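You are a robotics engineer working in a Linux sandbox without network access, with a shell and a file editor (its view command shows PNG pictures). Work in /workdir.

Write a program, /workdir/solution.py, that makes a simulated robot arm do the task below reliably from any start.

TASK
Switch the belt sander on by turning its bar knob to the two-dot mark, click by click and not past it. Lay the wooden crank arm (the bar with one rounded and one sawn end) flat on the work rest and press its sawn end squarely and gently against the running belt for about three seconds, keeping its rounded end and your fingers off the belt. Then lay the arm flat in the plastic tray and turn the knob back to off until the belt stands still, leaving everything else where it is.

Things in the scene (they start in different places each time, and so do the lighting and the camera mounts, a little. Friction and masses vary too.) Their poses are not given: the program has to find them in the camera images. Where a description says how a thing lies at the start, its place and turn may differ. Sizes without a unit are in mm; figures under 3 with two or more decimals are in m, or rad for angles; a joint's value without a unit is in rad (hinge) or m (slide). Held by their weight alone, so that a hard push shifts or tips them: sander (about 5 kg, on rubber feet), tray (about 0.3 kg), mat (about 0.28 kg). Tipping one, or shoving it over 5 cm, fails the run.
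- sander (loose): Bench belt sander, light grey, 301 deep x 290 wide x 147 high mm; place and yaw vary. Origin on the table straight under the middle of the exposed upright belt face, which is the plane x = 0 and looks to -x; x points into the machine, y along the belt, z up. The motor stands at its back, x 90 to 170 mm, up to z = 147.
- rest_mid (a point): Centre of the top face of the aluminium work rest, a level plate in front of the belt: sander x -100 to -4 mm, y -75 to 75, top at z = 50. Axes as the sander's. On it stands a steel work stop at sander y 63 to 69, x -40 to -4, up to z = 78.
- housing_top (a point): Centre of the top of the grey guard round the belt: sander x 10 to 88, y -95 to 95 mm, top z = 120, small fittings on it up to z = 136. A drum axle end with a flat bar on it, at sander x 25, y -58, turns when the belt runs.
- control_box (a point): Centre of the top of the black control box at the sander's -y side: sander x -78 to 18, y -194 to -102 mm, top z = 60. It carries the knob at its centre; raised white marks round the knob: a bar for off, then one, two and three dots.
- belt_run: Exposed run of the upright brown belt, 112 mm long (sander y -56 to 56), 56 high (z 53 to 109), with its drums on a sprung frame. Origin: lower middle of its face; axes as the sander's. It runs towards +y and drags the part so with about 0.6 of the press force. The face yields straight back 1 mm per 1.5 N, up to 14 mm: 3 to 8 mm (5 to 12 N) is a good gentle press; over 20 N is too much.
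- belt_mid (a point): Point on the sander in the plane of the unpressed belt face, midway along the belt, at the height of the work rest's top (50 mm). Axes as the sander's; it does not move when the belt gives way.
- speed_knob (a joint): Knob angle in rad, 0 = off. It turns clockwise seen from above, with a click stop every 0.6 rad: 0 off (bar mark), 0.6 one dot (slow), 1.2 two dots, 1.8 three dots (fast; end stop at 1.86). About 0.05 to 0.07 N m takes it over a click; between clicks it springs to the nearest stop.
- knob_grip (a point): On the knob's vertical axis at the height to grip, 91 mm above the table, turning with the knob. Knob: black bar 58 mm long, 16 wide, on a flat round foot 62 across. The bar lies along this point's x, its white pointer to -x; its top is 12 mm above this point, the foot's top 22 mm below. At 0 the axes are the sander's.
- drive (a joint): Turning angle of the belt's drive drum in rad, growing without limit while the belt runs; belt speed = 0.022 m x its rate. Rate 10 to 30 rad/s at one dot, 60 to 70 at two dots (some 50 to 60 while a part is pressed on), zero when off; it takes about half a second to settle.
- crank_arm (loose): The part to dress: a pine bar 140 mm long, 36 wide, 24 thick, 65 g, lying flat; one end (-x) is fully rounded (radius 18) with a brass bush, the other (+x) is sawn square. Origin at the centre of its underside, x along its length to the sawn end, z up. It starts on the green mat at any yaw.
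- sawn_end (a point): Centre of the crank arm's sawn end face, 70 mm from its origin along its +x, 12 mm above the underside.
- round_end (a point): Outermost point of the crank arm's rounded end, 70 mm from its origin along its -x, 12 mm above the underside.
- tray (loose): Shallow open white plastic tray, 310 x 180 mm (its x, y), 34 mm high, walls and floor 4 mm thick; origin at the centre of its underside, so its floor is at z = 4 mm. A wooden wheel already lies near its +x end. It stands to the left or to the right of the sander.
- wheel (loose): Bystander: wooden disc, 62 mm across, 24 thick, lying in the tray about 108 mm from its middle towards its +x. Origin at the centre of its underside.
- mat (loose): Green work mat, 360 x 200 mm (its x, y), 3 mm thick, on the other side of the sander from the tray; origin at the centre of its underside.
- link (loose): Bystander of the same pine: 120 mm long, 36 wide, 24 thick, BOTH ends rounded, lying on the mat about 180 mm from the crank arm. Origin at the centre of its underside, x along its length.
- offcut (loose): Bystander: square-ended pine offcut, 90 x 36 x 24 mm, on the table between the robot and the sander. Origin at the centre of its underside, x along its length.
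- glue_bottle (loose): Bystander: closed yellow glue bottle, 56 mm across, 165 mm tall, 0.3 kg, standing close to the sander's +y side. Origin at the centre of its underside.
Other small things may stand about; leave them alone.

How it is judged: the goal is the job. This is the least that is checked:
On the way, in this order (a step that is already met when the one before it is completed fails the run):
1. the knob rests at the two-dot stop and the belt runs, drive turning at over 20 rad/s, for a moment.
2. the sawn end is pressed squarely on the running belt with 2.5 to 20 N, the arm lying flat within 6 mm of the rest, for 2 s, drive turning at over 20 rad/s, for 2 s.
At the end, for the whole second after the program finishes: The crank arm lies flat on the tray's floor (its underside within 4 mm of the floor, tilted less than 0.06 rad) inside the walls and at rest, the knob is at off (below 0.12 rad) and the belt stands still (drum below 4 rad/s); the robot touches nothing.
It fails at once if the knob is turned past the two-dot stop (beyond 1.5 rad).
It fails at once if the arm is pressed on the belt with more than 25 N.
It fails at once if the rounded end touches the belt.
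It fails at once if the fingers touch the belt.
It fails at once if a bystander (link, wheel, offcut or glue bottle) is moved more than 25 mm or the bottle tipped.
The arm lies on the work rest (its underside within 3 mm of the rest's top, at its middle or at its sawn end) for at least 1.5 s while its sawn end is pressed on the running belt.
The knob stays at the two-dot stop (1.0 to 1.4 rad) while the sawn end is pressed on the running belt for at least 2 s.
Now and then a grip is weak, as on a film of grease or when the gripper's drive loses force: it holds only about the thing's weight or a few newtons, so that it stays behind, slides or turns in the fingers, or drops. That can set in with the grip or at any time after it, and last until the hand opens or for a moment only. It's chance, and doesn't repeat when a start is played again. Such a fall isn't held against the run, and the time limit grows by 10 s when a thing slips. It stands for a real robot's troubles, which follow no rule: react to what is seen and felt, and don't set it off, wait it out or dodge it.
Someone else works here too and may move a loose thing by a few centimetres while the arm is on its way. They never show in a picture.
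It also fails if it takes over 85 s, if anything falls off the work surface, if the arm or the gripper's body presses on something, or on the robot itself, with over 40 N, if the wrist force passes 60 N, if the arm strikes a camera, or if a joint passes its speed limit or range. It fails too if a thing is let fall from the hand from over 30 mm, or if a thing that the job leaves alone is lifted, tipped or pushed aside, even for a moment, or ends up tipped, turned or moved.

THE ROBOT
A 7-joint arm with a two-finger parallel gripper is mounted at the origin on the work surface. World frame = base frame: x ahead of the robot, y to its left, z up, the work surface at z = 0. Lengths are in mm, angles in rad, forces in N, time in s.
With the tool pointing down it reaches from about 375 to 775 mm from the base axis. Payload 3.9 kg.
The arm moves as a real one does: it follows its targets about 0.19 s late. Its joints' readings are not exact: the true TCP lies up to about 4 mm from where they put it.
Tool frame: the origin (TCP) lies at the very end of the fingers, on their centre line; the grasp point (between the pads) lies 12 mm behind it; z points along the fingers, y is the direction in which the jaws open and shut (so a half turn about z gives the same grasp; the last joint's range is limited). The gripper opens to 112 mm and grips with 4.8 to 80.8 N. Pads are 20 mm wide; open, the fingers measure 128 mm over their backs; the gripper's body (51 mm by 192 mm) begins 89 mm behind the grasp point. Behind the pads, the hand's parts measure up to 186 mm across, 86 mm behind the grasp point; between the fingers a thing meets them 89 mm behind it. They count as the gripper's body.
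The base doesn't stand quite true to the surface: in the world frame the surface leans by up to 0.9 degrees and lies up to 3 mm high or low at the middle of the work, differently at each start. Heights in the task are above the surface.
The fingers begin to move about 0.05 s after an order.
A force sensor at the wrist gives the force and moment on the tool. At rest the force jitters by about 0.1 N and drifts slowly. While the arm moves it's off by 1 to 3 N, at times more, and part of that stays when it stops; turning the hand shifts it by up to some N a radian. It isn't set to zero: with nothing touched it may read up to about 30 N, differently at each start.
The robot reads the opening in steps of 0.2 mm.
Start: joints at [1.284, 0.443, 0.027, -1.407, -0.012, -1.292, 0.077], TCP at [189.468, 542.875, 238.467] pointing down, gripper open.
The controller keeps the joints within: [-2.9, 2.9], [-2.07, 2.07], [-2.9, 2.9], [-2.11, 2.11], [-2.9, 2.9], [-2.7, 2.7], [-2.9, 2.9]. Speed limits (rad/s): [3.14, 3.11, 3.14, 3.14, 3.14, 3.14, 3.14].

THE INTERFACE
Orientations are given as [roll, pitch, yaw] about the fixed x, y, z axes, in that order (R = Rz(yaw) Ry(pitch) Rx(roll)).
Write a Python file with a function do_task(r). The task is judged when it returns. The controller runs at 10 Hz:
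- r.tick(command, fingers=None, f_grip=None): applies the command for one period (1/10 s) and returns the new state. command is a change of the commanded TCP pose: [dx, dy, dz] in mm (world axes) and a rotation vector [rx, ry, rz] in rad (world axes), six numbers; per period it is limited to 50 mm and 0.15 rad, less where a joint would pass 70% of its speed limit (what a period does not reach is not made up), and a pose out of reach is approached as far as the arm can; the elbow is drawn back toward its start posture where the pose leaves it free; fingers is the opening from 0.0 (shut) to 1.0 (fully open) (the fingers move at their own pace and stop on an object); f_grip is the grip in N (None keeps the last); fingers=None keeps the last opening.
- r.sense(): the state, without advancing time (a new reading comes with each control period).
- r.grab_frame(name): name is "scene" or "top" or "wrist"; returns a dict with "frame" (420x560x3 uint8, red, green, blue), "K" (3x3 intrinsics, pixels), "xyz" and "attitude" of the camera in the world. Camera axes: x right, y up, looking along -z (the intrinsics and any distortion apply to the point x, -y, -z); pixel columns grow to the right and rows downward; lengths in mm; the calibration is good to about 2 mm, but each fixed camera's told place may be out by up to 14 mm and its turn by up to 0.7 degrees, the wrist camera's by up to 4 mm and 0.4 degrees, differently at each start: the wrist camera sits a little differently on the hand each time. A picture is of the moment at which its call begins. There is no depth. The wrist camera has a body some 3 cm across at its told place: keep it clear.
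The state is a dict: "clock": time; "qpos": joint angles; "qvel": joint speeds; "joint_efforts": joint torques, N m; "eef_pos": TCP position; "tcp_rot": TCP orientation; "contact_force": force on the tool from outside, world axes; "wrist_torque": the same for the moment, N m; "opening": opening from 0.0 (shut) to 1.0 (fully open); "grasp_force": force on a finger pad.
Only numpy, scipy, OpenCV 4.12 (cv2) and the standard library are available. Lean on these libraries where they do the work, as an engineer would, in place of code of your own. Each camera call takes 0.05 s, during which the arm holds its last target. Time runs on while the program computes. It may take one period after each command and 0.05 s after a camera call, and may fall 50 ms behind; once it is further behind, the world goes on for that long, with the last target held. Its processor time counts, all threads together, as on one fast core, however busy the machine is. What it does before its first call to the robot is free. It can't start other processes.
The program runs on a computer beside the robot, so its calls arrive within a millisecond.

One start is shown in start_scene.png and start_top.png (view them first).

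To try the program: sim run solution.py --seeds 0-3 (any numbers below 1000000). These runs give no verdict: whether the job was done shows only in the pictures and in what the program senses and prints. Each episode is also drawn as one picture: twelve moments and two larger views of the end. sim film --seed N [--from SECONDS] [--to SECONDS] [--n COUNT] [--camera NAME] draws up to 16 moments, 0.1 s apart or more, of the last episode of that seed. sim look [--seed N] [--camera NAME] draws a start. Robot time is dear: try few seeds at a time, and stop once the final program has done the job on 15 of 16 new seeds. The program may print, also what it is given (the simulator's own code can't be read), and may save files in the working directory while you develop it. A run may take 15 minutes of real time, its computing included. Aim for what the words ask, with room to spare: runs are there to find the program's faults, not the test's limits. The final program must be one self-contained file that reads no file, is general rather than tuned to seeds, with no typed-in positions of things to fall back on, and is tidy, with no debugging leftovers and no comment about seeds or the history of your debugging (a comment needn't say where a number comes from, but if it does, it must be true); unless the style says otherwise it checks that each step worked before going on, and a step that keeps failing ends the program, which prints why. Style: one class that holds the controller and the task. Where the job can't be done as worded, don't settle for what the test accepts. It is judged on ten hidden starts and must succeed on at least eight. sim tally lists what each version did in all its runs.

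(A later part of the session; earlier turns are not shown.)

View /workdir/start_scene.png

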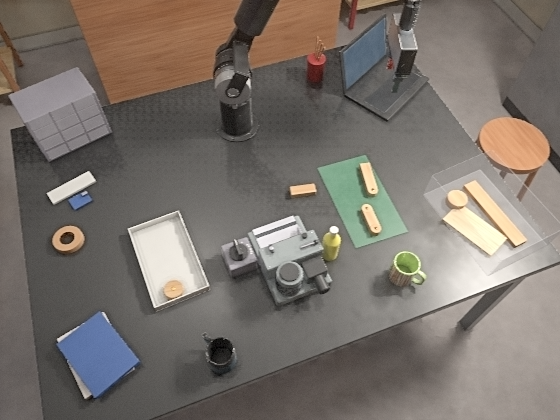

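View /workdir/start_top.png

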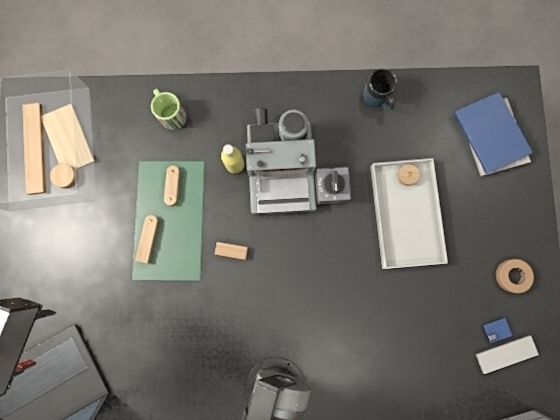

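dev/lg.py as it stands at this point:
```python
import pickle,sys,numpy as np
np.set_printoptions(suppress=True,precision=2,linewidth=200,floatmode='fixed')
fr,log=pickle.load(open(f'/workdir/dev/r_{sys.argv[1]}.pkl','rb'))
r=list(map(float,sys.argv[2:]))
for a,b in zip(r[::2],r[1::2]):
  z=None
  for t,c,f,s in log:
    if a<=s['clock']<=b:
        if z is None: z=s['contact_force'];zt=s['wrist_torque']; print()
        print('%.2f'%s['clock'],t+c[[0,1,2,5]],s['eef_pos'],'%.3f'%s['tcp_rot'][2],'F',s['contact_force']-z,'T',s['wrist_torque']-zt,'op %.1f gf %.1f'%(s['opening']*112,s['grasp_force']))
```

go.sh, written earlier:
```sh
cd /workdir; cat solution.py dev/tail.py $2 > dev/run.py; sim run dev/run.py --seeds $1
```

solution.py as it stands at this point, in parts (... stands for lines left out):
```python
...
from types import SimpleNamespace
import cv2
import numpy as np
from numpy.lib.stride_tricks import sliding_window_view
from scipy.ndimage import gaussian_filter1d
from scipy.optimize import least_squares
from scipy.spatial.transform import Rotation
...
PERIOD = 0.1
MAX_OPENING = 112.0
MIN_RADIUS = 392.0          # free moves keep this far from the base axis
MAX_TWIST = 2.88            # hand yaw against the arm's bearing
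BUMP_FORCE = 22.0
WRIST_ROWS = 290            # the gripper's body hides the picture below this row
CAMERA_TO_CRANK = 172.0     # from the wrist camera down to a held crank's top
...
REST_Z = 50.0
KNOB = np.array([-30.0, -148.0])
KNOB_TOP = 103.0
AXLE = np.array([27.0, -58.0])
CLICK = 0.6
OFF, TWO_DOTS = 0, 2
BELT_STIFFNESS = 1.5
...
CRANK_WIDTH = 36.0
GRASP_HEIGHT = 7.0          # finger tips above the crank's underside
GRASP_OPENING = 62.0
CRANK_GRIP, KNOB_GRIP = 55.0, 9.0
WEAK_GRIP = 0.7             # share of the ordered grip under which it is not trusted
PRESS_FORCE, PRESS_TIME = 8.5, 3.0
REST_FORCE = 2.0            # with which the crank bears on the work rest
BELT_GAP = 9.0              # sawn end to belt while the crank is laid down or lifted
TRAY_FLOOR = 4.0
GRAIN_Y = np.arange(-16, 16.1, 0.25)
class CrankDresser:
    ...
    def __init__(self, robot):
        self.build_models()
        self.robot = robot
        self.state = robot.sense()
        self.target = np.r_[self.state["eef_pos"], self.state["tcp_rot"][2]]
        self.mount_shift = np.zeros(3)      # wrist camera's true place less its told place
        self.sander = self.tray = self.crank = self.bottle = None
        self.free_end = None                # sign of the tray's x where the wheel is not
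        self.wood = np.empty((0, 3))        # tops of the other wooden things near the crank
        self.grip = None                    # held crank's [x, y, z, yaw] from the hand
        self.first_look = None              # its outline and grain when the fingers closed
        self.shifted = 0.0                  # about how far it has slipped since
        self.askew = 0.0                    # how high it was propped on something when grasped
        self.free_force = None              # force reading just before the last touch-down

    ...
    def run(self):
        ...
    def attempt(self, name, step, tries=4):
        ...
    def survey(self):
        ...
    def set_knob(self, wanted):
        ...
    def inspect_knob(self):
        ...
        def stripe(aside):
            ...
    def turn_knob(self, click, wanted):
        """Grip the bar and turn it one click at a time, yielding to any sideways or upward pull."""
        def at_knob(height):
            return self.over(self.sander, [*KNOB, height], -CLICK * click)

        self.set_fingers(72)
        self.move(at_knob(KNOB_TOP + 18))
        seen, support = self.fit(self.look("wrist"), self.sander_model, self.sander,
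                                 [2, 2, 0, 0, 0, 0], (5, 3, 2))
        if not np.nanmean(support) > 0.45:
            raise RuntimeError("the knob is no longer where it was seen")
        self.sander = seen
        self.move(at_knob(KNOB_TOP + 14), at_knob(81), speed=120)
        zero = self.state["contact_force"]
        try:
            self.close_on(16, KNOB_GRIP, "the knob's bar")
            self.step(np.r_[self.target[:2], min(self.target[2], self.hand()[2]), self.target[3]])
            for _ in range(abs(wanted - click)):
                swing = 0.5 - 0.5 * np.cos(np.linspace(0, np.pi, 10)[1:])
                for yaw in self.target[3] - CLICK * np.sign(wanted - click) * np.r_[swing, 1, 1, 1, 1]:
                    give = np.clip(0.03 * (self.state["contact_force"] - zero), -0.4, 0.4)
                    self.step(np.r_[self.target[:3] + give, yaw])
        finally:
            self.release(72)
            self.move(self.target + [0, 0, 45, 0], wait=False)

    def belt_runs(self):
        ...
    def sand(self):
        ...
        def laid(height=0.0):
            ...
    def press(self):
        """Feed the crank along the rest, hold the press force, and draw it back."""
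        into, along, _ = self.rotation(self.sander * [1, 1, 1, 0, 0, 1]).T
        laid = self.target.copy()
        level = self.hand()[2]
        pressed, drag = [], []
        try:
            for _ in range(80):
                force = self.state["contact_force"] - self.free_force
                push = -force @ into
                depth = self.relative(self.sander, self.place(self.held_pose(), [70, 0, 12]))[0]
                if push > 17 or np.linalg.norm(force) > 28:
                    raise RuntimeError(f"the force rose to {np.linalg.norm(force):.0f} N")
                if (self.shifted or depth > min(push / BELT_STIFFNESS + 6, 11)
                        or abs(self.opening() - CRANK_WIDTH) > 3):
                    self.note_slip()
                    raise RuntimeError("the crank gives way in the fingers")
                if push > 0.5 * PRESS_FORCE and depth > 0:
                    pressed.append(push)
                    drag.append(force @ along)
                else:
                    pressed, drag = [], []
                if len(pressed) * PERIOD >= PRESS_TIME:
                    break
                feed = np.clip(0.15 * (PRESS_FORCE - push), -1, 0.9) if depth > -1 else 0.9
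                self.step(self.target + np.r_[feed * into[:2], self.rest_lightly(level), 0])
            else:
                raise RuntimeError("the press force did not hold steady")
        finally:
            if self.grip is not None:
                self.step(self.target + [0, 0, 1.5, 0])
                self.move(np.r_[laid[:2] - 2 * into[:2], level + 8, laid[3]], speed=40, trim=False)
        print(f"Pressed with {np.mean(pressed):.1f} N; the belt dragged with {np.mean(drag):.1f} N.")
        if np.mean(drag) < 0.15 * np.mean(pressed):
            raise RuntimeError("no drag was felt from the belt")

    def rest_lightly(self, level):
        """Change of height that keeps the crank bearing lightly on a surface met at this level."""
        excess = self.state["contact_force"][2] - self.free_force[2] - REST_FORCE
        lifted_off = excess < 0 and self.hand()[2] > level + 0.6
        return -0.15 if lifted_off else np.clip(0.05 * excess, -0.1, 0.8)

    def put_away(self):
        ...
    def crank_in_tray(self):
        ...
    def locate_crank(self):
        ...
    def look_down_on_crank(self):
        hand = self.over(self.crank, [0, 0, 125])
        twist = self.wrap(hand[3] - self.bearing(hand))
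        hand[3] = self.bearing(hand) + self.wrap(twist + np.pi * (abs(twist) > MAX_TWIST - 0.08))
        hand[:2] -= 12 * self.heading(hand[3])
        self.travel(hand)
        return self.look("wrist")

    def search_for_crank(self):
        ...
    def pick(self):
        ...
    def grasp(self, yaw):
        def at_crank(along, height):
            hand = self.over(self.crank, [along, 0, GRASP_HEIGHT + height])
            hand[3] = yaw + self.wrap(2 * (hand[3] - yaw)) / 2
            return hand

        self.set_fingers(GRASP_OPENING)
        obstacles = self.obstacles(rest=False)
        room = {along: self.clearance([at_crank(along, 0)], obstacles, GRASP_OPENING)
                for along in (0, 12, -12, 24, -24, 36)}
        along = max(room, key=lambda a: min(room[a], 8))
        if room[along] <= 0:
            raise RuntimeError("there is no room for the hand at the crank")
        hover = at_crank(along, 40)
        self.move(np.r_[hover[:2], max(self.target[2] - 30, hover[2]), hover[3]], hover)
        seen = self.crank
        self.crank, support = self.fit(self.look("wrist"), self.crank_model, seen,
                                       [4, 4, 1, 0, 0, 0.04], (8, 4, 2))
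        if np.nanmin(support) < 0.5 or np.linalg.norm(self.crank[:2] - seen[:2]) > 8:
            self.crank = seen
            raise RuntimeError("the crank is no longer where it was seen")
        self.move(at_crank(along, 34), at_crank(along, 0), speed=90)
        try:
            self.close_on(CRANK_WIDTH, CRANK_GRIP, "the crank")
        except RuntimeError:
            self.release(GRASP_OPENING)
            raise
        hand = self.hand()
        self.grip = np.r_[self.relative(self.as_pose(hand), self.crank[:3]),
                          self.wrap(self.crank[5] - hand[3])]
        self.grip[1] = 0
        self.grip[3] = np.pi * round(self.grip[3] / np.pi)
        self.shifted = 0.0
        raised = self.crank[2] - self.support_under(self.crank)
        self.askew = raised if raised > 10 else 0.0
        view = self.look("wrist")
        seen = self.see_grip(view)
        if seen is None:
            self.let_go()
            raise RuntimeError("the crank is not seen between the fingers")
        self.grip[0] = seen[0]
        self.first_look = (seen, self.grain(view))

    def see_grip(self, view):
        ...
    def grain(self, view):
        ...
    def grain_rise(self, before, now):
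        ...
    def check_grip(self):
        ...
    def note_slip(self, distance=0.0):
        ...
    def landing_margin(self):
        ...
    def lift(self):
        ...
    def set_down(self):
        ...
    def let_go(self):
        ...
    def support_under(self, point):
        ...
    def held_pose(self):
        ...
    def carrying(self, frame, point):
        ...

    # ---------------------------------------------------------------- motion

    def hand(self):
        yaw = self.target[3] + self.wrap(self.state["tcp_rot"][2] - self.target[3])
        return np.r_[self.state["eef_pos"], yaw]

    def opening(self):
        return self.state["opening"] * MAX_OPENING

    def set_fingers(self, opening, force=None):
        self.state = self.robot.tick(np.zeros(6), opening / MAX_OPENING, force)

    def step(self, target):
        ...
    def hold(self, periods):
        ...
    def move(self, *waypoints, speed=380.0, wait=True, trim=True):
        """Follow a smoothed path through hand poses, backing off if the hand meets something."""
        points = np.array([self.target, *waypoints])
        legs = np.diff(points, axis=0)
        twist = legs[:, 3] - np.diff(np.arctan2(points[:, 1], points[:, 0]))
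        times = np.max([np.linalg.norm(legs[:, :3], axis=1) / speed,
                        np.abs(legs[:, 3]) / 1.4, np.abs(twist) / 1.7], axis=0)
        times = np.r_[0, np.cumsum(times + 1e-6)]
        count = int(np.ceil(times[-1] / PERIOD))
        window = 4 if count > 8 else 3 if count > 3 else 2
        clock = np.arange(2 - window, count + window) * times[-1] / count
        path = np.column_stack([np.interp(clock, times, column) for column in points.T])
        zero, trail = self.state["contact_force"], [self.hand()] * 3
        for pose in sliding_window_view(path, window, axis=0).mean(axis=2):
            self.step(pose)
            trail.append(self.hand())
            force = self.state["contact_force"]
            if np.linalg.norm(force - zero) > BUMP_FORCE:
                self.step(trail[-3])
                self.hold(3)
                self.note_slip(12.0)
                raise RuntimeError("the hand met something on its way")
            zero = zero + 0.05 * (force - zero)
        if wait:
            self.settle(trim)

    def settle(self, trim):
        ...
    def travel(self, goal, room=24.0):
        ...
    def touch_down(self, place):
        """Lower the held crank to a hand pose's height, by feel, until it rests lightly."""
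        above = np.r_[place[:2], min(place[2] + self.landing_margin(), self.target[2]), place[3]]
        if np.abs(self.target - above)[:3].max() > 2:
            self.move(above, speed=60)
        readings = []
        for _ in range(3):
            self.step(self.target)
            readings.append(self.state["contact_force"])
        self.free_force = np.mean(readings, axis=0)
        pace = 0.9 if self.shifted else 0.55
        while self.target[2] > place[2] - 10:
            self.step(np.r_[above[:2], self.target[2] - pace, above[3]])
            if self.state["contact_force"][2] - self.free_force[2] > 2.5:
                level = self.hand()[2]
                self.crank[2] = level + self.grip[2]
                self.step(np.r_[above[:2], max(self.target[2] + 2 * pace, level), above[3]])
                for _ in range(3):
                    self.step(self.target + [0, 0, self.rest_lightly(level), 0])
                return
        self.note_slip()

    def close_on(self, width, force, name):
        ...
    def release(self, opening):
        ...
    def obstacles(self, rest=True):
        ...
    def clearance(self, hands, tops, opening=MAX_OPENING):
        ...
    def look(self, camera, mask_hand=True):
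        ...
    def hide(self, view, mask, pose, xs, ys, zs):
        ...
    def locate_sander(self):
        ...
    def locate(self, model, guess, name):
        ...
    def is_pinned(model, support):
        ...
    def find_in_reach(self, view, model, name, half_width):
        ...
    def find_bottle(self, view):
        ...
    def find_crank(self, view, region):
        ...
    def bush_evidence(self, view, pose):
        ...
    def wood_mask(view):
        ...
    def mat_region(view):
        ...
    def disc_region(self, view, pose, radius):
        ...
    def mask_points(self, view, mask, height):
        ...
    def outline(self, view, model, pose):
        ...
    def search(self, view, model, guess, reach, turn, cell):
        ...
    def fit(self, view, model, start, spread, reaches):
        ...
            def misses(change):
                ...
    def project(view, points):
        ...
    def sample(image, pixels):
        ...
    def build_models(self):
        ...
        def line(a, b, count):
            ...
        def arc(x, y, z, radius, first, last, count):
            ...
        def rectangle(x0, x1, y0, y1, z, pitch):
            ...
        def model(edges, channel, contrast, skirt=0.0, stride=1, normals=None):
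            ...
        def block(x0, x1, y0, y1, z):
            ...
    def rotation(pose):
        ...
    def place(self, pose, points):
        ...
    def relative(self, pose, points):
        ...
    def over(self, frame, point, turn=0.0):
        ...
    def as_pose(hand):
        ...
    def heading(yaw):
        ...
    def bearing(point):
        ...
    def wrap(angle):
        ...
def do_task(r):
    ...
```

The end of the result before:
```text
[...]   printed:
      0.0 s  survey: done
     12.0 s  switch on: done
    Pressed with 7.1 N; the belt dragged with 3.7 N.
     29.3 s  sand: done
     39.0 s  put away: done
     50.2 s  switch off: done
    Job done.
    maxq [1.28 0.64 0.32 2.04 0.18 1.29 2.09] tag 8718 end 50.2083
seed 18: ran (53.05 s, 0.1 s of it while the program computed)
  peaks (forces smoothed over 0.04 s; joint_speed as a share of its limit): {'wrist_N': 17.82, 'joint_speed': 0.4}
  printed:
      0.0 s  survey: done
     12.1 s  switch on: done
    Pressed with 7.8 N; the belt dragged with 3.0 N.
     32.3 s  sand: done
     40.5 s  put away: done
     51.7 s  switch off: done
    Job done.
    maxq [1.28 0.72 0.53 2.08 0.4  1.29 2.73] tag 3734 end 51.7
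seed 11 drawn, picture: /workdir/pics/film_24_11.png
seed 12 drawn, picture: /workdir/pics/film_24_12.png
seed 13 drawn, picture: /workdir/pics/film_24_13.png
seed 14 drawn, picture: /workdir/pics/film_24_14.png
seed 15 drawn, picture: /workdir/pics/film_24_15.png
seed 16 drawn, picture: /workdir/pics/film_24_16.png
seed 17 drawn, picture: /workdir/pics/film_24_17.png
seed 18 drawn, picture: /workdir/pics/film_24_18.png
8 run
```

```bash
cd /workdir/dev; python3 lg.py 5244 15.8 18.0; python3 lg.py 3898 18.8 21; grep -n "close_on\|see_grip" r_3898.txt | head -5; awk '$1+0>14 && $1+0<21' r_3898.txt
```

```text

15.87 [ 415.50 -397.32   43.18   -1.60] [ 415.64 -397.21   50.80] -1.598 F [0.00 0.00 0.00] T [0.00 0.00 0.00] op 62.0 gf 0.0
15.97 [ 415.67 -397.31   35.32   -1.60] [ 415.87 -397.32   47.73] -1.598 F [ 0.20  0.19 -0.37] T [ 0.01 -0.01 -0.00] op 62.0 gf 0.0
16.07 [ 415.67 -397.31   27.46   -1.60] [ 415.97 -397.20   41.94] -1.598 F [0.15 0.41 0.02] T [ 0.00 -0.01 -0.01] op 62.0 gf 0.0
16.17 [ 415.67 -397.31   19.59   -1.60] [ 415.89 -397.03   34.54] -1.598 F [ 0.17  0.31 -0.38] T [ 0.01 -0.00 -0.01] op 62.0 gf 0.0
16.27 [ 415.67 -397.31   14.34   -1.60] [ 415.77 -396.93   26.79] -1.598 F [ 0.23 -0.41 -1.22] T [-0.00 -0.01 -0.00] op 62.0 gf 0.0
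16.37 [ 415.67 -397.31   11.72   -1.60] [ 415.63 -396.81   20.03] -1.598 F [ 0.42  0.45 -0.73] T [ 0.01 -0.00 -0.00] op 62.0 gf 0.0
16.47 [ 415.67 -397.31   11.72   -1.60] [ 415.59 -396.77   15.43] -1.598 F [-0.95  0.66 -0.82] T [-0.00 -0.00 -0.01] op 62.0 gf 0.0
16.57 [ 415.67 -397.31   11.72   -1.60] [ 415.61 -396.86   13.29] -1.598 F [-0.12  0.27 -0.75] T [ 0.00 -0.00 -0.00] op 62.0 gf 0.0
16.67 [ 415.67 -397.31   11.72   -1.60] [ 415.79 -396.95   12.69] -1.598 F [-0.25  0.41 -0.65] T [ 0.01 -0.00 -0.00] op 62.0 gf 0.0
16.77 [ 415.67 -397.31   11.72   -1.60] [ 415.77 -396.94   12.34] -1.598 F [-0.38  0.38 -0.60] T [ 0.02  0.00 -0.01] op 59.2 gf 0.0
16.87 [ 415.67 -397.31   11.72   -1.60] [ 415.70 -396.85   11.97] -1.598 F [-0.32  0.55 -0.35] T [ 0.00  0.00 -0.00] op 48.5 gf 0.0
16.97 [ 415.67 -397.31   11.72   -1.60] [ 415.63 -396.78   11.65] -1.598 F [ 0.98  0.25 -0.84] T [-0.01 -0.16 -0.01] op 36.2 gf 0.1
17.07 [ 415.67 -397.31   11.72   -1.60] [ 415.57 -396.80   11.63] -1.598 F [-3.33  5.38 15.87] T [1.11 0.54 0.01] op 35.5 gf 55.0
17.17 [ 415.67 -397.31   11.72   -1.60] [ 415.55 -396.81   11.56] -1.598 F [-5.70  9.26 29.26] T [2.03 1.05 0.01] op 35.5 gf 55.1
17.32 [ 415.67 -397.31   16.36   -1.60] [ 415.56 -396.80   11.58] -1.598 F [-5.42  8.89 28.90] T [1.89 0.90 0.00] op 35.5 gf 55.1
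17.42 [ 415.67 -397.31   25.64   -1.60] [ 415.68 -396.91   11.75] -1.598 F [ 0.57 -0.45 -1.85] T [-0.05 -0.07 -0.00] op 35.5 gf 55.0
17.52 [ 415.55 -396.81   11.56   -1.60] [ 415.02 -396.30   14.36] -1.598 F [ 0.08  0.67 -1.28] T [ 0.05  0.03 -0.01] op 35.5 gf 55.0
17.62 [ 415.55 -396.81   11.56   -1.60] [ 415.19 -396.39   15.51] -1.598 F [ 0.74  0.43 -1.41] T [-0.01 -0.03 -0.00] op 35.5 gf 55.0
17.72 [ 415.55 -396.81   11.56   -1.60] [ 415.32 -396.14   14.68] -1.598 F [ 0.17  0.36 -1.40] T [0.01 0.00 0.00] op 35.5 gf 55.0
17.82 [ 415.55 -396.81   11.56   -1.60] [ 415.78 -396.53   14.15] -1.598 F [ 0.32  0.45 -1.00] T [ 0.00  0.00 -0.01] op 35.5 gf 55.0
17.92 [ 415.55 -396.81   11.56   -1.60] [ 415.99 -396.69   13.80] -1.598 F [-0.19  0.45 -1.03] T [ 0.02 -0.00 -0.01] op 35.5 gf 55.0

18.83 [466.94 361.10  38.41  -2.21] [466.97 360.21  50.33] -2.211 F [0.00 0.00 0.00] T [0.00 0.00 0.00] op 62.0 gf 0.0
18.93 [466.94 361.10  30.40  -2.21] [468.06 362.07  48.23] -2.210 F [-0.02  0.12  1.43] T [0.04 0.03 0.02] op 62.0 gf 0.0
19.03 [466.94 361.10  22.39  -2.21] [468.37 362.50  41.54] -2.210 F [ 0.55  0.34 -0.51] T [0.02 0.00 0.00] op 62.0 gf 0.0
19.13 [466.94 361.10  17.05  -2.21] [468.00 361.77  32.30] -2.210 F [ 0.18  0.27 -0.00] T [0.00 0.01 0.01] op 62.0 gf 0.0
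19.23 [466.94 361.10  14.38  -2.21] [467.61 361.12  24.17] -2.210 F [ 0.54 -0.49 -0.38] T [0.00 0.01 0.01] op 62.0 gf 0.0
19.33 [466.94 361.10  14.38  -2.21] [467.36 360.90  18.77] -2.210 F [ 0.05  0.06 -0.39] T [ 0.01 -0.00  0.01] op 62.0 gf 0.0
19.43 [466.94 361.10  14.38  -2.21] [467.16 361.13  16.25] -2.210 F [0.67 0.51 0.04] T [0.02 0.00 0.01] op 62.0 gf 0.0
19.53 [466.94 361.10  14.38  -2.21] [467.00 361.59  15.45] -2.210 F [0.76 0.08 0.24] T [0.03 0.01 0.01] op 62.0 gf 0.0
19.63 [466.94 361.10  14.38  -2.21] [466.68 361.98  14.92] -2.210 F [ 0.26  0.41 -0.02] T [0.03 0.01 0.00] op 62.0 gf 0.0
19.73 [466.94 361.10  14.38  -2.21] [466.77 361.59  14.54] -2.210 F [ 0.47 -0.05 -0.06] T [ 0.00 -0.01  0.01] op 59.2 gf 0.0
19.83 [466.94 361.10  14.38  -2.21] [466.77 361.33  14.17] -2.210 F [ 0.46  0.23 -0.09] T [ 0.02 -0.01  0.01] op 48.5 gf 0.0
19.93 [466.94 361.10  14.38  -2.21] [466.72 361.10  13.79] -2.210 F [ 1.47 -0.68  0.29] T [-0.07 -0.11  0.01] op 36.2 gf 0.1
20.03 [466.94 361.10  14.38  -2.21] [466.70 361.12  13.77] -2.210 F [-3.29  0.10 14.87] T [ 0.00  0.88 -0.01] op 35.5 gf 55.0
20.13 [466.94 361.10  14.38  -2.21] [466.68 361.14  13.72] -2.210 F [-6.23 -0.57 25.60] T [-0.07  1.58 -0.03] op 35.5 gf 55.0
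20.28 [466.94 361.10  18.94  -2.21] [466.73 361.09  13.76] -2.210 F [-6.55 -1.64 19.16] T [-0.36  1.64 -0.04] op 35.5 gf 55.0
20.38 [466.94 361.10  28.05  -2.21] [466.90 361.07  14.03] -2.210 F [ 0.00 -0.05 -0.66] T [-0.02  0.04  0.01] op 35.5 gf 55.0
20.48 [466.68 361.14  13.72  -2.21] [466.43 360.40  17.27] -2.210 F [ 0.26 -0.19 -0.30] T [-0.03  0.04  0.00] op 35.5 gf 55.0
20.58 [466.68 361.14  13.72  -2.21] [466.50 360.60  18.50] -2.210 F [ 0.23 -0.66 -0.85] T [-0.04  0.04  0.01] op 35.5 gf 55.0
20.68 [466.68 361.14  13.72  -2.21] [466.81 361.58  17.85] -2.210 F [ 0.37 -0.32 -0.45] T [-0.00  0.01  0.02] op 35.5 gf 55.0
20.78 [466.68 361.14  13.72  -2.21] [467.13 362.05  17.18] -2.210 F [ 0.40  0.26 -0.52] T [0.00 0.01 0.02] op 35.5 gf 55.0
20.88 [466.68 361.14  13.72  -2.21] [467.23 362.13  16.76] -2.210 F [ 0.33 -0.17 -0.55] T [0.00 0.00 0.01] op 35.5 gf 55.0
20.98 [466.68 361.14  18.39  -2.21] [467.30 362.03  16.51] -2.210 F [ 0.14 -0.25 -0.45] T [0.01 0.02 0.02] op 35.5 gf 55.0
15:  5.9-  6.6 close_on None hand [604.16 -92.7   83.11  -0.02] gf 9 op 15.9
27: 19.6- 20.1 close_on None hand [466.68 361.14  13.72  -2.21] gf 55 op 35.5
29: 20.1- 20.1 see_grip [-0.02  0.11 -6.13 -0.  ] hand [466.68 361.14  13.72  -2.21] gf 55 op 35.5
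33: 21.7- 21.7 see_grip [ 0.09 -0.04 -6.55 -0.  ] hand [467.17 360.49  41.55  -2.21] gf 55 op 35.5
43: 35.0- 35.5 close_on None hand [466.37 362.4   14.25  -2.21] gf 55 op 35.5
 14.9   #9 fit crank_model [465.23 357.39   7.32] 0.931 [1.  1.  0.6 0.6]
 14.9   #9 fit crank_model [466.38 358.82   6.95] 4.072 [1. 1. 1. 1.]
 15.1- 18.5 move None hand [466.07 358.87  52.7   -2.21] gf 0 op 62.0
 18.5   #10 fit crank_model [466.94 361.1    7.38] 4.073 [ 1.  1.  1. nan]
 18.5- 19.6 move None hand [466.68 361.98  14.92  -2.21] gf 0 op 62.0
 19.6- 20.1 close_on None hand [466.68 361.14  13.72  -2.21] gf 55 op 35.5
 20.1   #11 fit crank_model [466.78 361.09   7.59] -2.212 [ 1.  1.  1. nan]
 20.1- 20.1 see_grip [-0.02  0.11 -6.13 -0.  ] hand [466.68 361.14  13.72  -2.21] gf 55 op 35.5
 20.1- 20.8 move RAISED the hand met something on its way
 20.9- 21.7 move None hand [467.17 360.49  41.55  -2.21] gf 55 op 35.5
```

```bash
cd /workdir; python3 - <<'E'
s=open('solution.py').read()
def rep(a,b):
    global s
    assert s.count(a)==1,(s.count(a),a)
    s=s.replace(a,b)
def between(a,b,new):
    global s
    i=s.index(a); j=s.index(b,i); s=s[:i]+new+s[j:]
between('''        zero, trail = self.state''','''        if wait:''','''        limit = max(BUMP_FORCE, np.linalg.norm(self.force()) + 10)
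        trail = [self.hand()] * 3
        for pose in sliding_window_view(path, window, axis=0).mean(axis=2):
            self.step(pose)
            trail.append(self.hand())
            if np.linalg.norm(self.force()) > limit:
                self.step(trail[-3])
                self.hold(3)
                self.note_slip(12.0)
                raise RuntimeError("the hand met something on its way")
            self.free_force += np.clip(0.3 * self.force(), -0.6, 0.6)
''')
rep("        self.free_force = None              # force reading just before the last touch-down\n","")
rep("        self.mount_shift = np.zeros(3) ","        self.free_force = np.array(self.state[\"contact_force\"])   # reading with nothing touched\n        self.mount_shift = np.zeros(3) ")
rep('''    def opening(self):''','''    def force(self):
        return self.state["contact_force"] - self.free_force

    def opening(self):''')
rep('''                force = self.state["contact_force"] - self.free_force
''','''                force = self.force()
''')
rep('''self.state["contact_force"][2] - self.free_force[2] - REST_FORCE''','''self.force()[2] - REST_FORCE''')
rep('''self.state["contact_force"][2] - self.free_force[2] > 2.5''','''self.force()[2] > 2.5''')
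rep('''        zero = self.state["contact_force"]
        try:''','''        try:''')
rep('''0.03 * (self.state["contact_force"] - zero)''','''0.03 * self.force()''')
rep('''at_crank(along, 0), speed=90)
''','''at_crank(along, -1), speed=90)
        self.step(at_crank(along, 0.7))     # so that the arm's last creep is not into the table
''')
rep('''        hand[3] = self.bearing(hand) + self.wrap(twist + np.pi * (abs(twist) > MAX_TWIST - 0.08))
''','''        aligned = abs(self.bearing(hand) + twist - self.target[3]) < 0.5
        reverse = abs(twist) > MAX_TWIST - (0 if aligned else 0.03)
        hand[3] = self.bearing(hand) + self.wrap(twist + np.pi * reverse)
''')
open('solution.py','w').write(s)
E
bash dev/go.sh 16; bash dev/go.sh 11; cd dev; python3 lg.py 5244 6.4 9.6 16.4 18.2 23 30
```

```text
seed 16: ran (53.85 s, 0.1 s of it while the program computed)
  peaks (forces smoothed over 0.04 s; joint_speed as a share of its limit): {'wrist_N': 12.08, 'joint_speed': 0.5}
  printed:
      0.0 s  survey: done
     12.3 s  switch on: done
    Pressed with 7.6 N; the belt dragged with 4.3 N.
     33.4 s  sand: done
     41.8 s  put away: done
     52.5 s  switch off: done
    Job done.
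    maxq [1.28 0.8  0.37 1.8  0.3  1.29 2.75] tag 3898 end 52.5
seed 16 drawn, picture: /workdir/pics/film_25_16.png
1 run
seed 11: ran (50.73 s, 0.18 s of it while the program computed)
  peaks (forces smoothed over 0.04 s; joint_speed as a share of its limit): {'wrist_N': 15.46, 'joint_speed': 0.38}
  printed:
      0.0 s  survey: done
     12.2 s  switch on: done
    Pressed with 7.4 N; the belt dragged with 2.9 N.
     29.5 s  sand: done
     38.1 s  put away: done
     49.4 s  switch off: done
    Job done.
    maxq [1.28 0.71 0.28 2.01 0.16 1.29 1.02] tag 5244 end 49.3833
seed 11 drawn, picture: /workdir/pics/film_26_11.png
1 run

6.48 [ 565.08 -169.34   77.57   -0.10] [ 564.35 -169.08   78.07] -0.100 F [0.00 0.00 0.00] T [0.00 0.00 0.00] op 15.9 gf 9.0
6.58 [ 565.06 -169.39   77.26   -0.12] [ 564.37 -169.10   78.24] -0.100 F [-0.09 -0.32  1.12] T [-0.06  0.02  0.02] op 15.9 gf 9.0
6.68 [ 565.04 -169.44   76.99   -0.17] [ 564.40 -169.09   78.20] -0.110 F [-1.42  0.58  3.94] T [0.09 0.34 0.08] op 15.9 gf 9.0
6.78 [ 564.98 -169.47   76.80   -0.25] [ 564.44 -169.06   78.22] -0.138 F [-1.55  2.38  4.15] T [0.49 0.42 0.12] op 15.9 gf 9.0
6.88 [ 564.92 -169.44   76.61   -0.35] [ 564.42 -168.99   78.47] -0.193 F [1.52 3.36 1.25] T [ 0.79 -0.20  0.10] op 15.9 gf 9.0
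6.98 [ 564.95 -169.38   76.34   -0.45] [ 564.14 -168.78   79.43] -0.272 F [3.02 4.01 1.05] T [ 0.95 -0.44  0.08] op 15.9 gf 9.0
7.08 [ 565.02 -169.31   76.07   -0.55] [ 564.24 -168.62   79.90] -0.364 F [0.74 5.53 1.71] T [ 1.20 -0.07  0.04] op 15.9 gf 9.0
7.18 [ 565.03 -169.18   75.81   -0.63] [ 564.40 -168.47   79.83] -0.460 F [-3.23  7.20  7.37] T [1.65 0.57 0.02] op 15.9 gf 9.0
7.28 [ 564.91 -169.01   75.72   -0.68] [ 564.52 -168.31   79.81] -0.548 F [-1.99  7.77  9.14] T [ 1.74  0.62 -0.02] op 15.9 gf 9.0
7.38 [ 564.84 -168.82   75.69   -0.70] [ 564.62 -168.17   79.78] -0.618 F [-2.39  7.98  9.12] T [ 1.78  0.62 -0.02] op 15.9 gf 9.0
7.48 [ 564.75 -168.63   75.66   -0.70] [ 564.66 -168.08   79.79] -0.662 F [-1.97  7.23  9.14] T [ 1.67  0.49 -0.05] op 15.9 gf 9.0
7.58 [ 564.67 -168.45   75.62   -0.70] [ 564.69 -168.07   79.82] -0.685 F [-1.34  7.31  8.58] T [ 1.69  0.34 -0.05] op 15.9 gf 9.0
7.68 [ 564.62 -168.28   75.57   -0.70] [ 564.69 -168.04   79.80] -0.696 F [-0.92  7.31  8.99] T [ 1.71  0.31 -0.03] op 15.9 gf 9.0
7.78 [ 564.57 -168.10   75.53   -0.70] [ 564.79 -167.96   79.75] -0.699 F [-5.08  4.04 14.40] T [ 0.93  1.30 -0.04] op 15.9 gf 9.0
7.88 [ 564.40 -168.02   75.66   -0.72] [ 565.08 -168.17   79.55] -0.700 F [-5.99  3.23 17.69] T [ 0.73  1.39 -0.02] op 15.9 gf 9.0
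7.98 [ 564.21 -167.97   75.88   -0.77] [ 565.28 -168.33   79.36] -0.710 F [-5.21  2.73 17.69] T [0.55 1.22 0.04] op 15.9 gf 9.0
8.08 [ 564.03 -167.93   76.10   -0.85] [ 565.31 -168.29   79.33] -0.739 F [-4.73  2.75 16.91] T [0.60 1.09 0.07] op 15.9 gf 9.0
8.18 [ 563.88 -167.89   76.30   -0.95] [ 565.26 -168.25   79.38] -0.792 F [-0.43  3.47 10.55] T [0.77 0.19 0.07] op 15.9 gf 9.0
8.28 [ 563.85 -167.83   76.31   -1.05] [ 565.13 -168.10   79.55] -0.871 F [6.65 1.48 2.92] T [ 0.61 -1.27  0.04] op 15.9 gf 9.0
8.38 [ 564.03 -167.83   76.09   -1.15] [ 565.29 -168.01   79.53] -0.964 F [3.73 3.52 4.88] T [ 0.94 -0.78  0.02] op 15.9 gf 9.0
8.48 [ 564.12 -167.77   75.93   -1.23] [ 565.49 -167.97   79.50] -1.059 F [2.73 5.67 6.78] T [ 1.26 -0.32 -0.01] op 15.9 gf 9.0
8.58 [ 564.19 -167.64   75.82   -1.28] [ 565.63 -167.91   79.49] -1.148 F [1.85 5.56 8.04] T [ 1.30 -0.30 -0.05] op 15.9 gf 9.0
8.68 [ 564.23 -167.52   75.76   -1.30] [ 565.73 -167.89   79.49] -1.218 F [1.95 5.81 9.49] T [ 1.32 -0.26 -0.08] op 15.9 gf 9.0
8.78 [ 564.27 -167.39   75.73   -1.30] [ 565.79 -167.84   79.45] -1.262 F [ 1.53  5.55 10.28] T [ 1.26 -0.23 -0.08] op 15.9 gf 9.0
8.88 [ 564.30 -167.27   75.73   -1.30] [ 565.82 -167.85   79.46] -1.285 F [2.49 5.21 9.68] T [ 1.32 -0.38 -0.09] op 15.9 gf 9.0
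8.98 [ 564.36 -167.15   75.72   -1.30] [ 565.84 -167.79   79.41] -1.297 F [ 2.65  3.95 14.76] T [ 0.96 -0.50 -0.07] op 15.9 gf 9.0
9.08 [ 564.42 -167.08   75.85   -1.30] [ 565.85 -167.75   79.15] -1.298 F [ 0.40  1.34 20.13] T [ 0.36 -0.06 -0.08] op 15.9 gf 9.0
9.18 [ 564.42 -167.08   75.85   -1.30] [ 566.07 -167.21   78.49] -1.298 F [ 1.72  1.67 11.46] T [ 0.51 -0.16 -0.06] op 18.5 gf 0.0
9.28 [ 564.42 -167.08   75.85   -1.30] [ 566.60 -166.30   77.54] -1.297 F [1.23 2.33 9.66] T [ 0.52 -0.11 -0.07] op 29.4 gf 0.0
9.38 [ 564.42 -167.08   75.85   -1.30] [ 566.00 -166.28   76.34] -1.298 F [1.15 2.57 9.88] T [ 0.49 -0.13 -0.07] op 41.7 gf 0.0
9.48 [ 564.42 -167.08   75.85   -1.30] [ 564.46 -166.37   74.75] -1.299 F [0.90 2.37 9.67] T [ 0.50 -0.12 -0.07] op 54.2 gf 0.0
9.58 [ 564.42 -167.08   75.85   -1.30] [ 563.39 -166.39   73.76] -1.299 F [0.97 2.04 9.73] T [ 0.50 -0.12 -0.07] op 66.5 gf 0.0

16.43 [ 415.67 -397.34   10.75   -1.60] [ 415.63 -396.83   19.25] -1.598 F [0.00 0.00 0.00] T [0.00 0.00 0.00] op 62.0 gf 0.0
16.53 [ 415.67 -397.34   10.75   -1.60] [ 415.58 -396.80   14.54] -1.598 F [ 0.51 -0.92 -0.42] T [-0.02 -0.00 -0.00] op 62.0 gf 0.0
16.63 [ 415.67 -397.34   10.75   -1.60] [ 415.61 -396.89   12.35] -1.598 F [ 0.77  0.04 -0.29] T [-0.01  0.00  0.00] op 62.0 gf 0.0
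16.73 [ 415.67 -397.34   10.75   -1.60] [ 415.79 -396.98   11.73] -1.598 F [ 0.60 -0.30 -0.20] T [-0.00  0.00  0.00] op 62.0 gf 0.0
16.83 [ 415.67 -397.34   12.45   -1.60] [ 415.75 -396.96   11.39] -1.598 F [ 0.70 -0.23 -0.10] T [ 0.00  0.00 -0.00] op 62.0 gf 0.0
16.93 [ 415.67 -397.34   12.45   -1.60] [ 415.69 -396.91   11.13] -1.598 F [ 0.72 -0.19 -0.10] T [-0.01  0.01  0.00] op 59.2 gf 0.0
17.03 [ 415.67 -397.34   12.45   -1.60] [ 415.64 -396.91   10.90] -1.598 F [ 0.64 -0.44 -0.30] T [-0.01 -0.00  0.00] op 48.5 gf 0.0
17.13 [ 415.67 -397.34   12.45   -1.60] [ 415.53 -396.84   10.66] -1.598 F [ 1.80 -0.95 -0.63] T [-0.07 -0.11 -0.01] op 36.2 gf 0.0
17.23 [ 415.67 -397.34   12.45   -1.60] [ 415.48 -396.85   10.61] -1.598 F [-0.91  1.56  5.95] T [0.46 0.25 0.02] op 35.8 gf 55.0
17.33 [ 415.67 -397.34   12.45   -1.60] [ 415.46 -396.85   10.64] -1.598 F [-0.07  0.75  5.03] T [0.29 0.11 0.00] op 35.8 gf 55.0
17.48 [ 415.67 -397.34   16.82   -1.60] [ 415.47 -396.83   10.70] -1.598 F [ 0.77 -0.67 -1.14] T [-0.02 -0.01  0.00] op 35.8 gf 55.0
17.58 [ 415.67 -397.34   25.55   -1.60] [ 415.49 -396.74   12.45] -1.598 F [ 1.44 -0.11 -1.27] T [-0.02 -0.02 -0.00] op 35.8 gf 55.0
17.68 [ 415.67 -397.34   34.28   -1.60] [ 414.23 -395.69   17.79] -1.598 F [ 1.56 -1.34 -1.12] T [-0.01 -0.01 -0.00] op 35.8 gf 55.0
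17.78 [ 415.67 -397.34   38.64   -1.60] [ 413.27 -394.95   25.50] -1.598 F [ 1.06  0.03 -0.34] T [0.01 0.03 0.00] op 35.8 gf 55.0
17.88 [ 415.67 -397.34   38.64   -1.60] [ 414.56 -396.08   33.30] -1.598 F [ 0.94 -0.94  0.54] T [-0.02 -0.00 -0.00] op 35.8 gf 55.0
17.98 [ 415.67 -397.34   38.64   -1.60] [ 415.45 -396.72   37.46] -1.598 F [ 1.00 -0.62 -0.70] T [ 0.00 -0.01 -0.00] op 35.8 gf 55.0
18.08 [ 415.67 -397.34   38.64   -1.60] [ 415.56 -396.71   38.60] -1.598 F [ 0.94 -0.39 -0.97] T [-0.00  0.00 -0.00] op 35.8 gf 55.0
18.18 [ 415.67 -397.34   38.64   -1.60] [ 415.50 -396.73   38.76] -1.598 F [ 1.08 -0.57 -1.07] T [0.01 0.00 0.01] op 35.8 gf 55.0

23.03 [531.69 -17.49  57.04  -0.10] [531.88 -17.16  58.70] -0.099 F [0.00 0.00 0.00] T [0.00 0.00 0.00] op 35.8 gf 55.0
23.13 [531.69 -17.49  56.49  -0.10] [531.85 -17.18  58.15] -0.099 F [ 0.30  0.03 -0.45] T [-0.00  0.00  0.00] op 35.8 gf 55.0
23.23 [531.69 -17.49  55.94  -0.10] [531.86 -17.15  57.62] -0.099 F [ 0.21 -0.07 -0.32] T [0.01 0.01 0.00] op 35.8 gf 55.0
23.33 [531.69 -17.49  55.39  -0.10] [531.85 -17.17  57.06] -0.099 F [-0.10  0.25 -0.07] T [-0.00  0.01  0.00] op 35.8 gf 55.0
23.43 [531.69 -17.49  54.84  -0.10] [531.84 -17.16  56.86] -0.099 F [-2.11  1.11  7.13] T [ 0.09  0.42 -0.00] op 35.8 gf 55.0
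23.53 [531.69 -17.49  56.86  -0.10] [531.83 -17.14  56.83] -0.099 F [-2.79  1.40  8.99] T [ 0.10  0.56 -0.01] op 35.8 gf 55.0
23.63 [531.69 -17.49  57.22  -0.10] [531.89 -17.15  56.96] -0.099 F [-0.37  0.42  0.45] T [-0.01  0.05 -0.00] op 35.8 gf 55.0
23.73 [531.69 -17.49  57.15  -0.10] [532.20 -17.13  57.24] -0.099 F [ 0.02  0.53 -0.63] T [0.01 0.01 0.00] op 35.8 gf 55.0
23.83 [531.69 -17.49  57.05  -0.10] [532.47 -17.13  57.50] -0.099 F [-0.13  0.26 -0.54] T [-0.00  0.00  0.01] op 35.8 gf 55.0
23.98 [532.59 -17.58  56.95  -0.10] [532.66 -17.12  57.63] -0.099 F [-0.16  0.11 -0.46] T [-0.00  0.02  0.00] op 35.8 gf 55.0
24.08 [533.48 -17.67  56.85  -0.10] [533.24 -17.12  57.63] -0.099 F [-0.08  0.33 -0.46] T [0.01 0.02 0.01] op 35.8 gf 55.0
24.18 [534.38 -17.75  56.75  -0.10] [534.08 -17.16  57.61] -0.099 F [ 0.12  0.25 -0.44] T [0.01 0.00 0.01] op 35.8 gf 55.0
24.28 [535.28 -17.84  56.65  -0.10] [534.38 -17.34  57.46] -0.099 F [-0.15  0.18 -0.34] T [0.01 0.01 0.01] op 35.8 gf 55.0
24.38 [536.17 -17.93  56.55  -0.10] [535.05 -17.43  57.34] -0.099 F [-0.09  0.48 -0.39] T [ 0.00  0.01 -0.00] op 35.8 gf 55.0
24.48 [537.07 -18.02  56.45  -0.10] [535.79 -17.51  57.26] -0.099 F [-0.28  0.41 -0.02] T [0.00 0.00 0.00] op 35.8 gf 55.0
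24.58 [537.96 -18.11  56.37  -0.10] [536.63 -17.61  57.18] -0.099 F [-0.15  0.17 -0.37] T [ 0.01 -0.00  0.00] op 35.8 gf 55.0
24.68 [538.86 -18.20  56.27  -0.10] [537.46 -17.69  57.09] -0.099 F [-0.46  0.03 -0.04] T [0.00 0.01 0.01] op 35.8 gf 55.0
24.78 [539.75 -18.29  56.18  -0.10] [538.32 -17.79  57.04] -0.099 F [-0.47  0.17  0.53] T [-0.00  0.05 -0.00] op 35.8 gf 55.0
24.88 [540.65 -18.38  56.12  -0.10] [539.11 -17.92  57.02] -0.099 F [-1.29 -0.01  1.28] T [ 0.01  0.15 -0.01] op 35.8 gf 55.0
24.98 [541.54 -18.47  56.10  -0.10] [539.96 -18.01  57.00] -0.099 F [-1.47  0.29  2.40] T [-0.00  0.24 -0.02] op 35.8 gf 55.0
25.08 [542.44 -18.56  56.13  -0.10] [540.78 -18.12  57.00] -0.099 F [-1.76  0.42  3.45] T [ 0.00  0.35 -0.03] op 35.8 gf 55.0
25.18 [543.34 -18.65  56.22  -0.10] [541.65 -18.20  56.96] -0.099 F [-2.03  0.00  4.23] T [-0.01  0.40 -0.03] op 35.8 gf 55.0
25.28 [544.23 -18.73  56.34  -0.10] [542.29 -18.25  56.97] -0.099 F [-3.56  0.25  5.64] T [ 0.06  0.69 -0.00] op 35.8 gf 55.0
25.38 [545.00 -18.81  56.54  -0.10] [542.81 -18.25  56.97] -0.099 F [-4.51  0.73  5.70] T [0.13 0.83 0.00] op 35.8 gf 55.0
25.48 [545.61 -18.87  56.74  -0.10] [543.35 -18.16  57.00] -0.099 F [-4.74  1.04  5.27] T [0.22 0.92 0.03] op 35.8 gf 55.0
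25.58 [546.19 -18.93  56.91  -0.10] [543.89 -18.03  57.03] -0.099 F [-5.20  1.90  4.91] T [0.32 0.97 0.07] op 35.8 gf 55.0
25.68 [546.69 -18.98  57.07  -0.10] [544.31 -17.87  57.05] -0.099 F [-5.23  2.49  4.43] T [0.42 1.02 0.08] op 35.8 gf 55.0
25.78 [547.18 -19.03  57.21  -0.10] [544.67 -17.74  57.10] -0.098 F [-5.56  2.88  4.08] T [0.52 1.07 0.10] op 35.8 gf 55.0
25.88 [547.61 -19.07  57.33  -0.10] [544.96 -17.61  57.11] -0.098 F [-5.89  3.06  3.68] T [0.59 1.13 0.12] op 35.8 gf 55.0
25.98 [547.99 -19.11  57.42  -0.10] [545.24 -17.47  57.14] -0.098 F [-6.24  3.32  3.41] T [0.67 1.23 0.14] op 35.8 gf 55.0
26.08 [548.31 -19.14  57.51  -0.10] [545.48 -17.43  57.18] -0.098 F [-6.38  3.77  3.27] T [0.73 1.27 0.15] op 35.8 gf 55.0
26.18 [548.61 -19.17  57.59  -0.10] [545.70 -17.32  57.22] -0.098 F [-6.74  3.87  3.23] T [0.78 1.34 0.17] op 35.8 gf 55.0
26.28 [548.85 -19.19  57.66  -0.10] [545.91 -17.28  57.25] -0.098 F [-7.20  3.84  3.09] T [0.83 1.38 0.17] op 35.8 gf 55.0
26.38 [549.02 -19.21  57.73  -0.10] [546.06 -17.19  57.27] -0.098 F [-7.42  3.86  2.81] T [0.87 1.43 0.18] op 35.8 gf 55.0
26.48 [549.16 -19.22  57.78  -0.10] [546.19 -17.12  57.30] -0.098 F [-7.44  4.39  2.78] T [0.90 1.47 0.18] op 35.8 gf 55.0
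26.58 [549.29 -19.24  57.84  -0.10] [546.23 -17.10  57.32] -0.098 F [-7.67  4.45  2.71] T [0.92 1.51 0.19] op 35.8 gf 55.0
26.68 [549.38 -19.25  57.88  -0.10] [546.36 -17.10  57.35] -0.098 F [-7.55  4.48  2.27] T [0.94 1.51 0.20] op 35.8 gf 55.0
26.78 [549.49 -19.26  57.91  -0.10] [546.40 -17.04  57.35] -0.098 F [-7.72  4.67  2.12] T [0.96 1.55 0.20] op 35.8 gf 55.0
26.88 [549.57 -19.27  57.93  -0.10] [546.50 -17.00  57.37] -0.098 F [-7.76  4.56  1.93] T [0.98 1.54 0.21] op 35.8 gf 55.0
26.98 [549.65 -19.27  57.94  -0.10] [546.51 -17.00  57.38] -0.097 F [-7.79  4.71  2.13] T [0.99 1.58 0.21] op 35.8 gf 55.0
27.08 [549.72 -19.28  57.96  -0.10] [546.60 -16.99  57.40] -0.097 F [-7.81  4.69  2.22] T [1.01 1.57 0.21] op 35.8 gf 55.0
27.18 [549.79 -19.29  57.99  -0.10] [546.65 -16.95  57.39] -0.097 F [-7.92  4.83  2.18] T [1.02 1.60 0.21] op 35.8 gf 55.0
27.28 [549.85 -19.29  58.01  -0.10] [546.61 -16.92  57.37] -0.097 F [-7.91  4.97  2.23] T [1.01 1.62 0.22] op 35.8 gf 55.0
27.38 [549.89 -19.30  58.03  -0.10] [546.71 -16.93  57.40] -0.097 F [-7.82  4.77  2.12] T [1.03 1.61 0.22] op 35.8 gf 55.0
27.48 [549.96 -19.30  58.05  -0.10] [546.71 -16.93  57.43] -0.097 F [-7.96  4.93  1.96] T [1.04 1.63 0.22] op 35.8 gf 55.0
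27.58 [550.00 -19.31  58.07  -0.10] [546.76 -16.88  57.42] -0.097 F [-7.89  4.88  1.63] T [1.05 1.63 0.22] op 35.8 gf 55.0
27.68 [550.06 -19.31  58.06  -0.10] [546.77 -16.88  57.41] -0.097 F [-8.08  4.94  1.80] T [1.06 1.64 0.22] op 35.8 gf 55.0
27.78 [550.08 -19.32  58.07  -0.10] [546.80 -16.85  57.42] -0.097 F [-8.10  4.90  1.99] T [1.06 1.65 0.21] op 35.8 gf 55.0
27.88 [550.11 -19.32  58.08  -0.10] [546.86 -16.84  57.40] -0.097 F [-8.13  5.00  1.86] T [1.07 1.68 0.23] op 35.8 gf 55.0
27.98 [550.12 -19.32  58.09  -0.10] [546.90 -16.83  57.43] -0.097 F [-8.44  5.05  1.79] T [1.08 1.69 0.23] op 35.8 gf 55.0
28.08 [550.09 -19.32  58.09  -0.10] [546.92 -16.80  57.39] -0.097 F [-8.29  4.94  1.91] T [1.09 1.71 0.23] op 35.8 gf 55.0
28.18 [550.09 -19.32  58.10  -0.10] [546.94 -16.81  57.39] -0.097 F [-8.30  4.93  1.83] T [1.09 1.69 0.22] op 35.8 gf 55.0
28.28 [550.08 -19.32  58.10  -0.10] [546.95 -16.82  57.40] -0.097 F [-8.19  4.99  1.97] T [1.09 1.70 0.22] op 35.8 gf 55.0
28.38 [550.08 -19.32  59.60  -0.10] [546.96 -16.80  57.44] -0.097 F [-8.12  5.13  1.34] T [1.12 1.66 0.24] op 35.8 gf 55.0
28.48 [548.95 -19.20  59.93  -0.10] [546.95 -16.75  57.63] -0.097 F [-7.09  5.26  0.15] T [1.12 1.46 0.26] op 35.8 gf 55.0
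28.58 [546.69 -18.98  60.59  -0.10] [546.72 -16.68  57.66] -0.097 F [-6.81  5.18 -0.06] T [1.09 1.42 0.25] op 35.8 gf 55.0
28.68 [543.29 -18.64  61.57  -0.10] [546.62 -16.56  57.70] -0.097 F [-6.72  4.87 -0.27] T [1.06 1.43 0.23] op 35.8 gf 55.0
28.78 [539.89 -18.30  62.55  -0.10] [545.13 -16.74  57.57] -0.097 F [-3.20  2.76  1.04] T [0.58 0.56 0.15] op 35.8 gf 55.0
28.88 [536.50 -17.97  63.54  -0.10] [542.43 -17.74  58.53] -0.098 F [-0.42 -0.15 -0.30] T [0.09 0.10 0.02] op 35.8 gf 55.0
28.98 [533.10 -17.63  64.52  -0.10] [539.91 -18.31  60.94] -0.100 F [ 0.52 -0.04  0.10] T [-0.01 -0.02 -0.01] op 35.8 gf 55.0
29.08 [530.84 -17.40  65.17  -0.10] [536.52 -17.91  63.22] -0.100 F [-0.22  0.42 -0.20] T [-0.00  0.01  0.00] op 35.8 gf 55.0
29.18 [529.70 -17.29  65.50  -0.10] [533.64 -17.46  64.87] -0.099 F [-0.38  0.26 -0.51] T [ 0.01  0.02 -0.00] op 35.8 gf 55.0
29.28 [529.70 -17.29  65.50  -0.10] [531.65 -17.18  65.81] -0.099 F [ 0.10  0.38 -0.09] T [0.01 0.01 0.00] op 35.8 gf 55.0
29.38 [529.70 -17.29  65.50  -0.10] [530.64 -17.03  66.17] -0.099 F [-0.17  0.10 -0.21] T [0.01 0.01 0.01] op 35.8 gf 55.0
29.48 [529.70 -17.29  65.50  -0.10] [530.20 -16.95  66.15] -0.099 F [-0.11  0.12  0.34] T [0.01 0.02 0.01] op 35.8 gf 55.0
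29.58 [529.70 -17.29  70.34  -0.10] [530.07 -16.95  66.20] -0.099 F [ 0.05  0.10 -0.03] T [ 0.00  0.00 -0.00] op 35.8 gf 55.0
29.68 [529.70 -17.29  80.02  -0.10] [530.43 -16.96  67.69] -0.099 F [ 0.51  0.20 -0.62] T [ 0.01 -0.11 -0.00] op 35.8 gf 55.0
29.78 [529.70 -17.29  84.86  -0.10] [527.63 -17.09  72.23] -0.099 F [-0.14  0.79 -0.37] T [0.00 0.08 0.01] op 35.8 gf 55.0
29.88 [529.70 -17.29  84.86  -0.10] [528.50 -17.09  79.21] -0.099 F [0.47 0.38 0.66] T [-0.00  0.00  0.01] op 35.8 gf 55.0
29.98 [529.70 -17.29  84.86  -0.10] [529.64 -17.05  83.60] -0.099 F [0.21 0.38 0.78] T [ 0.01 -0.01  0.00] op 35.8 gf 55.0
```

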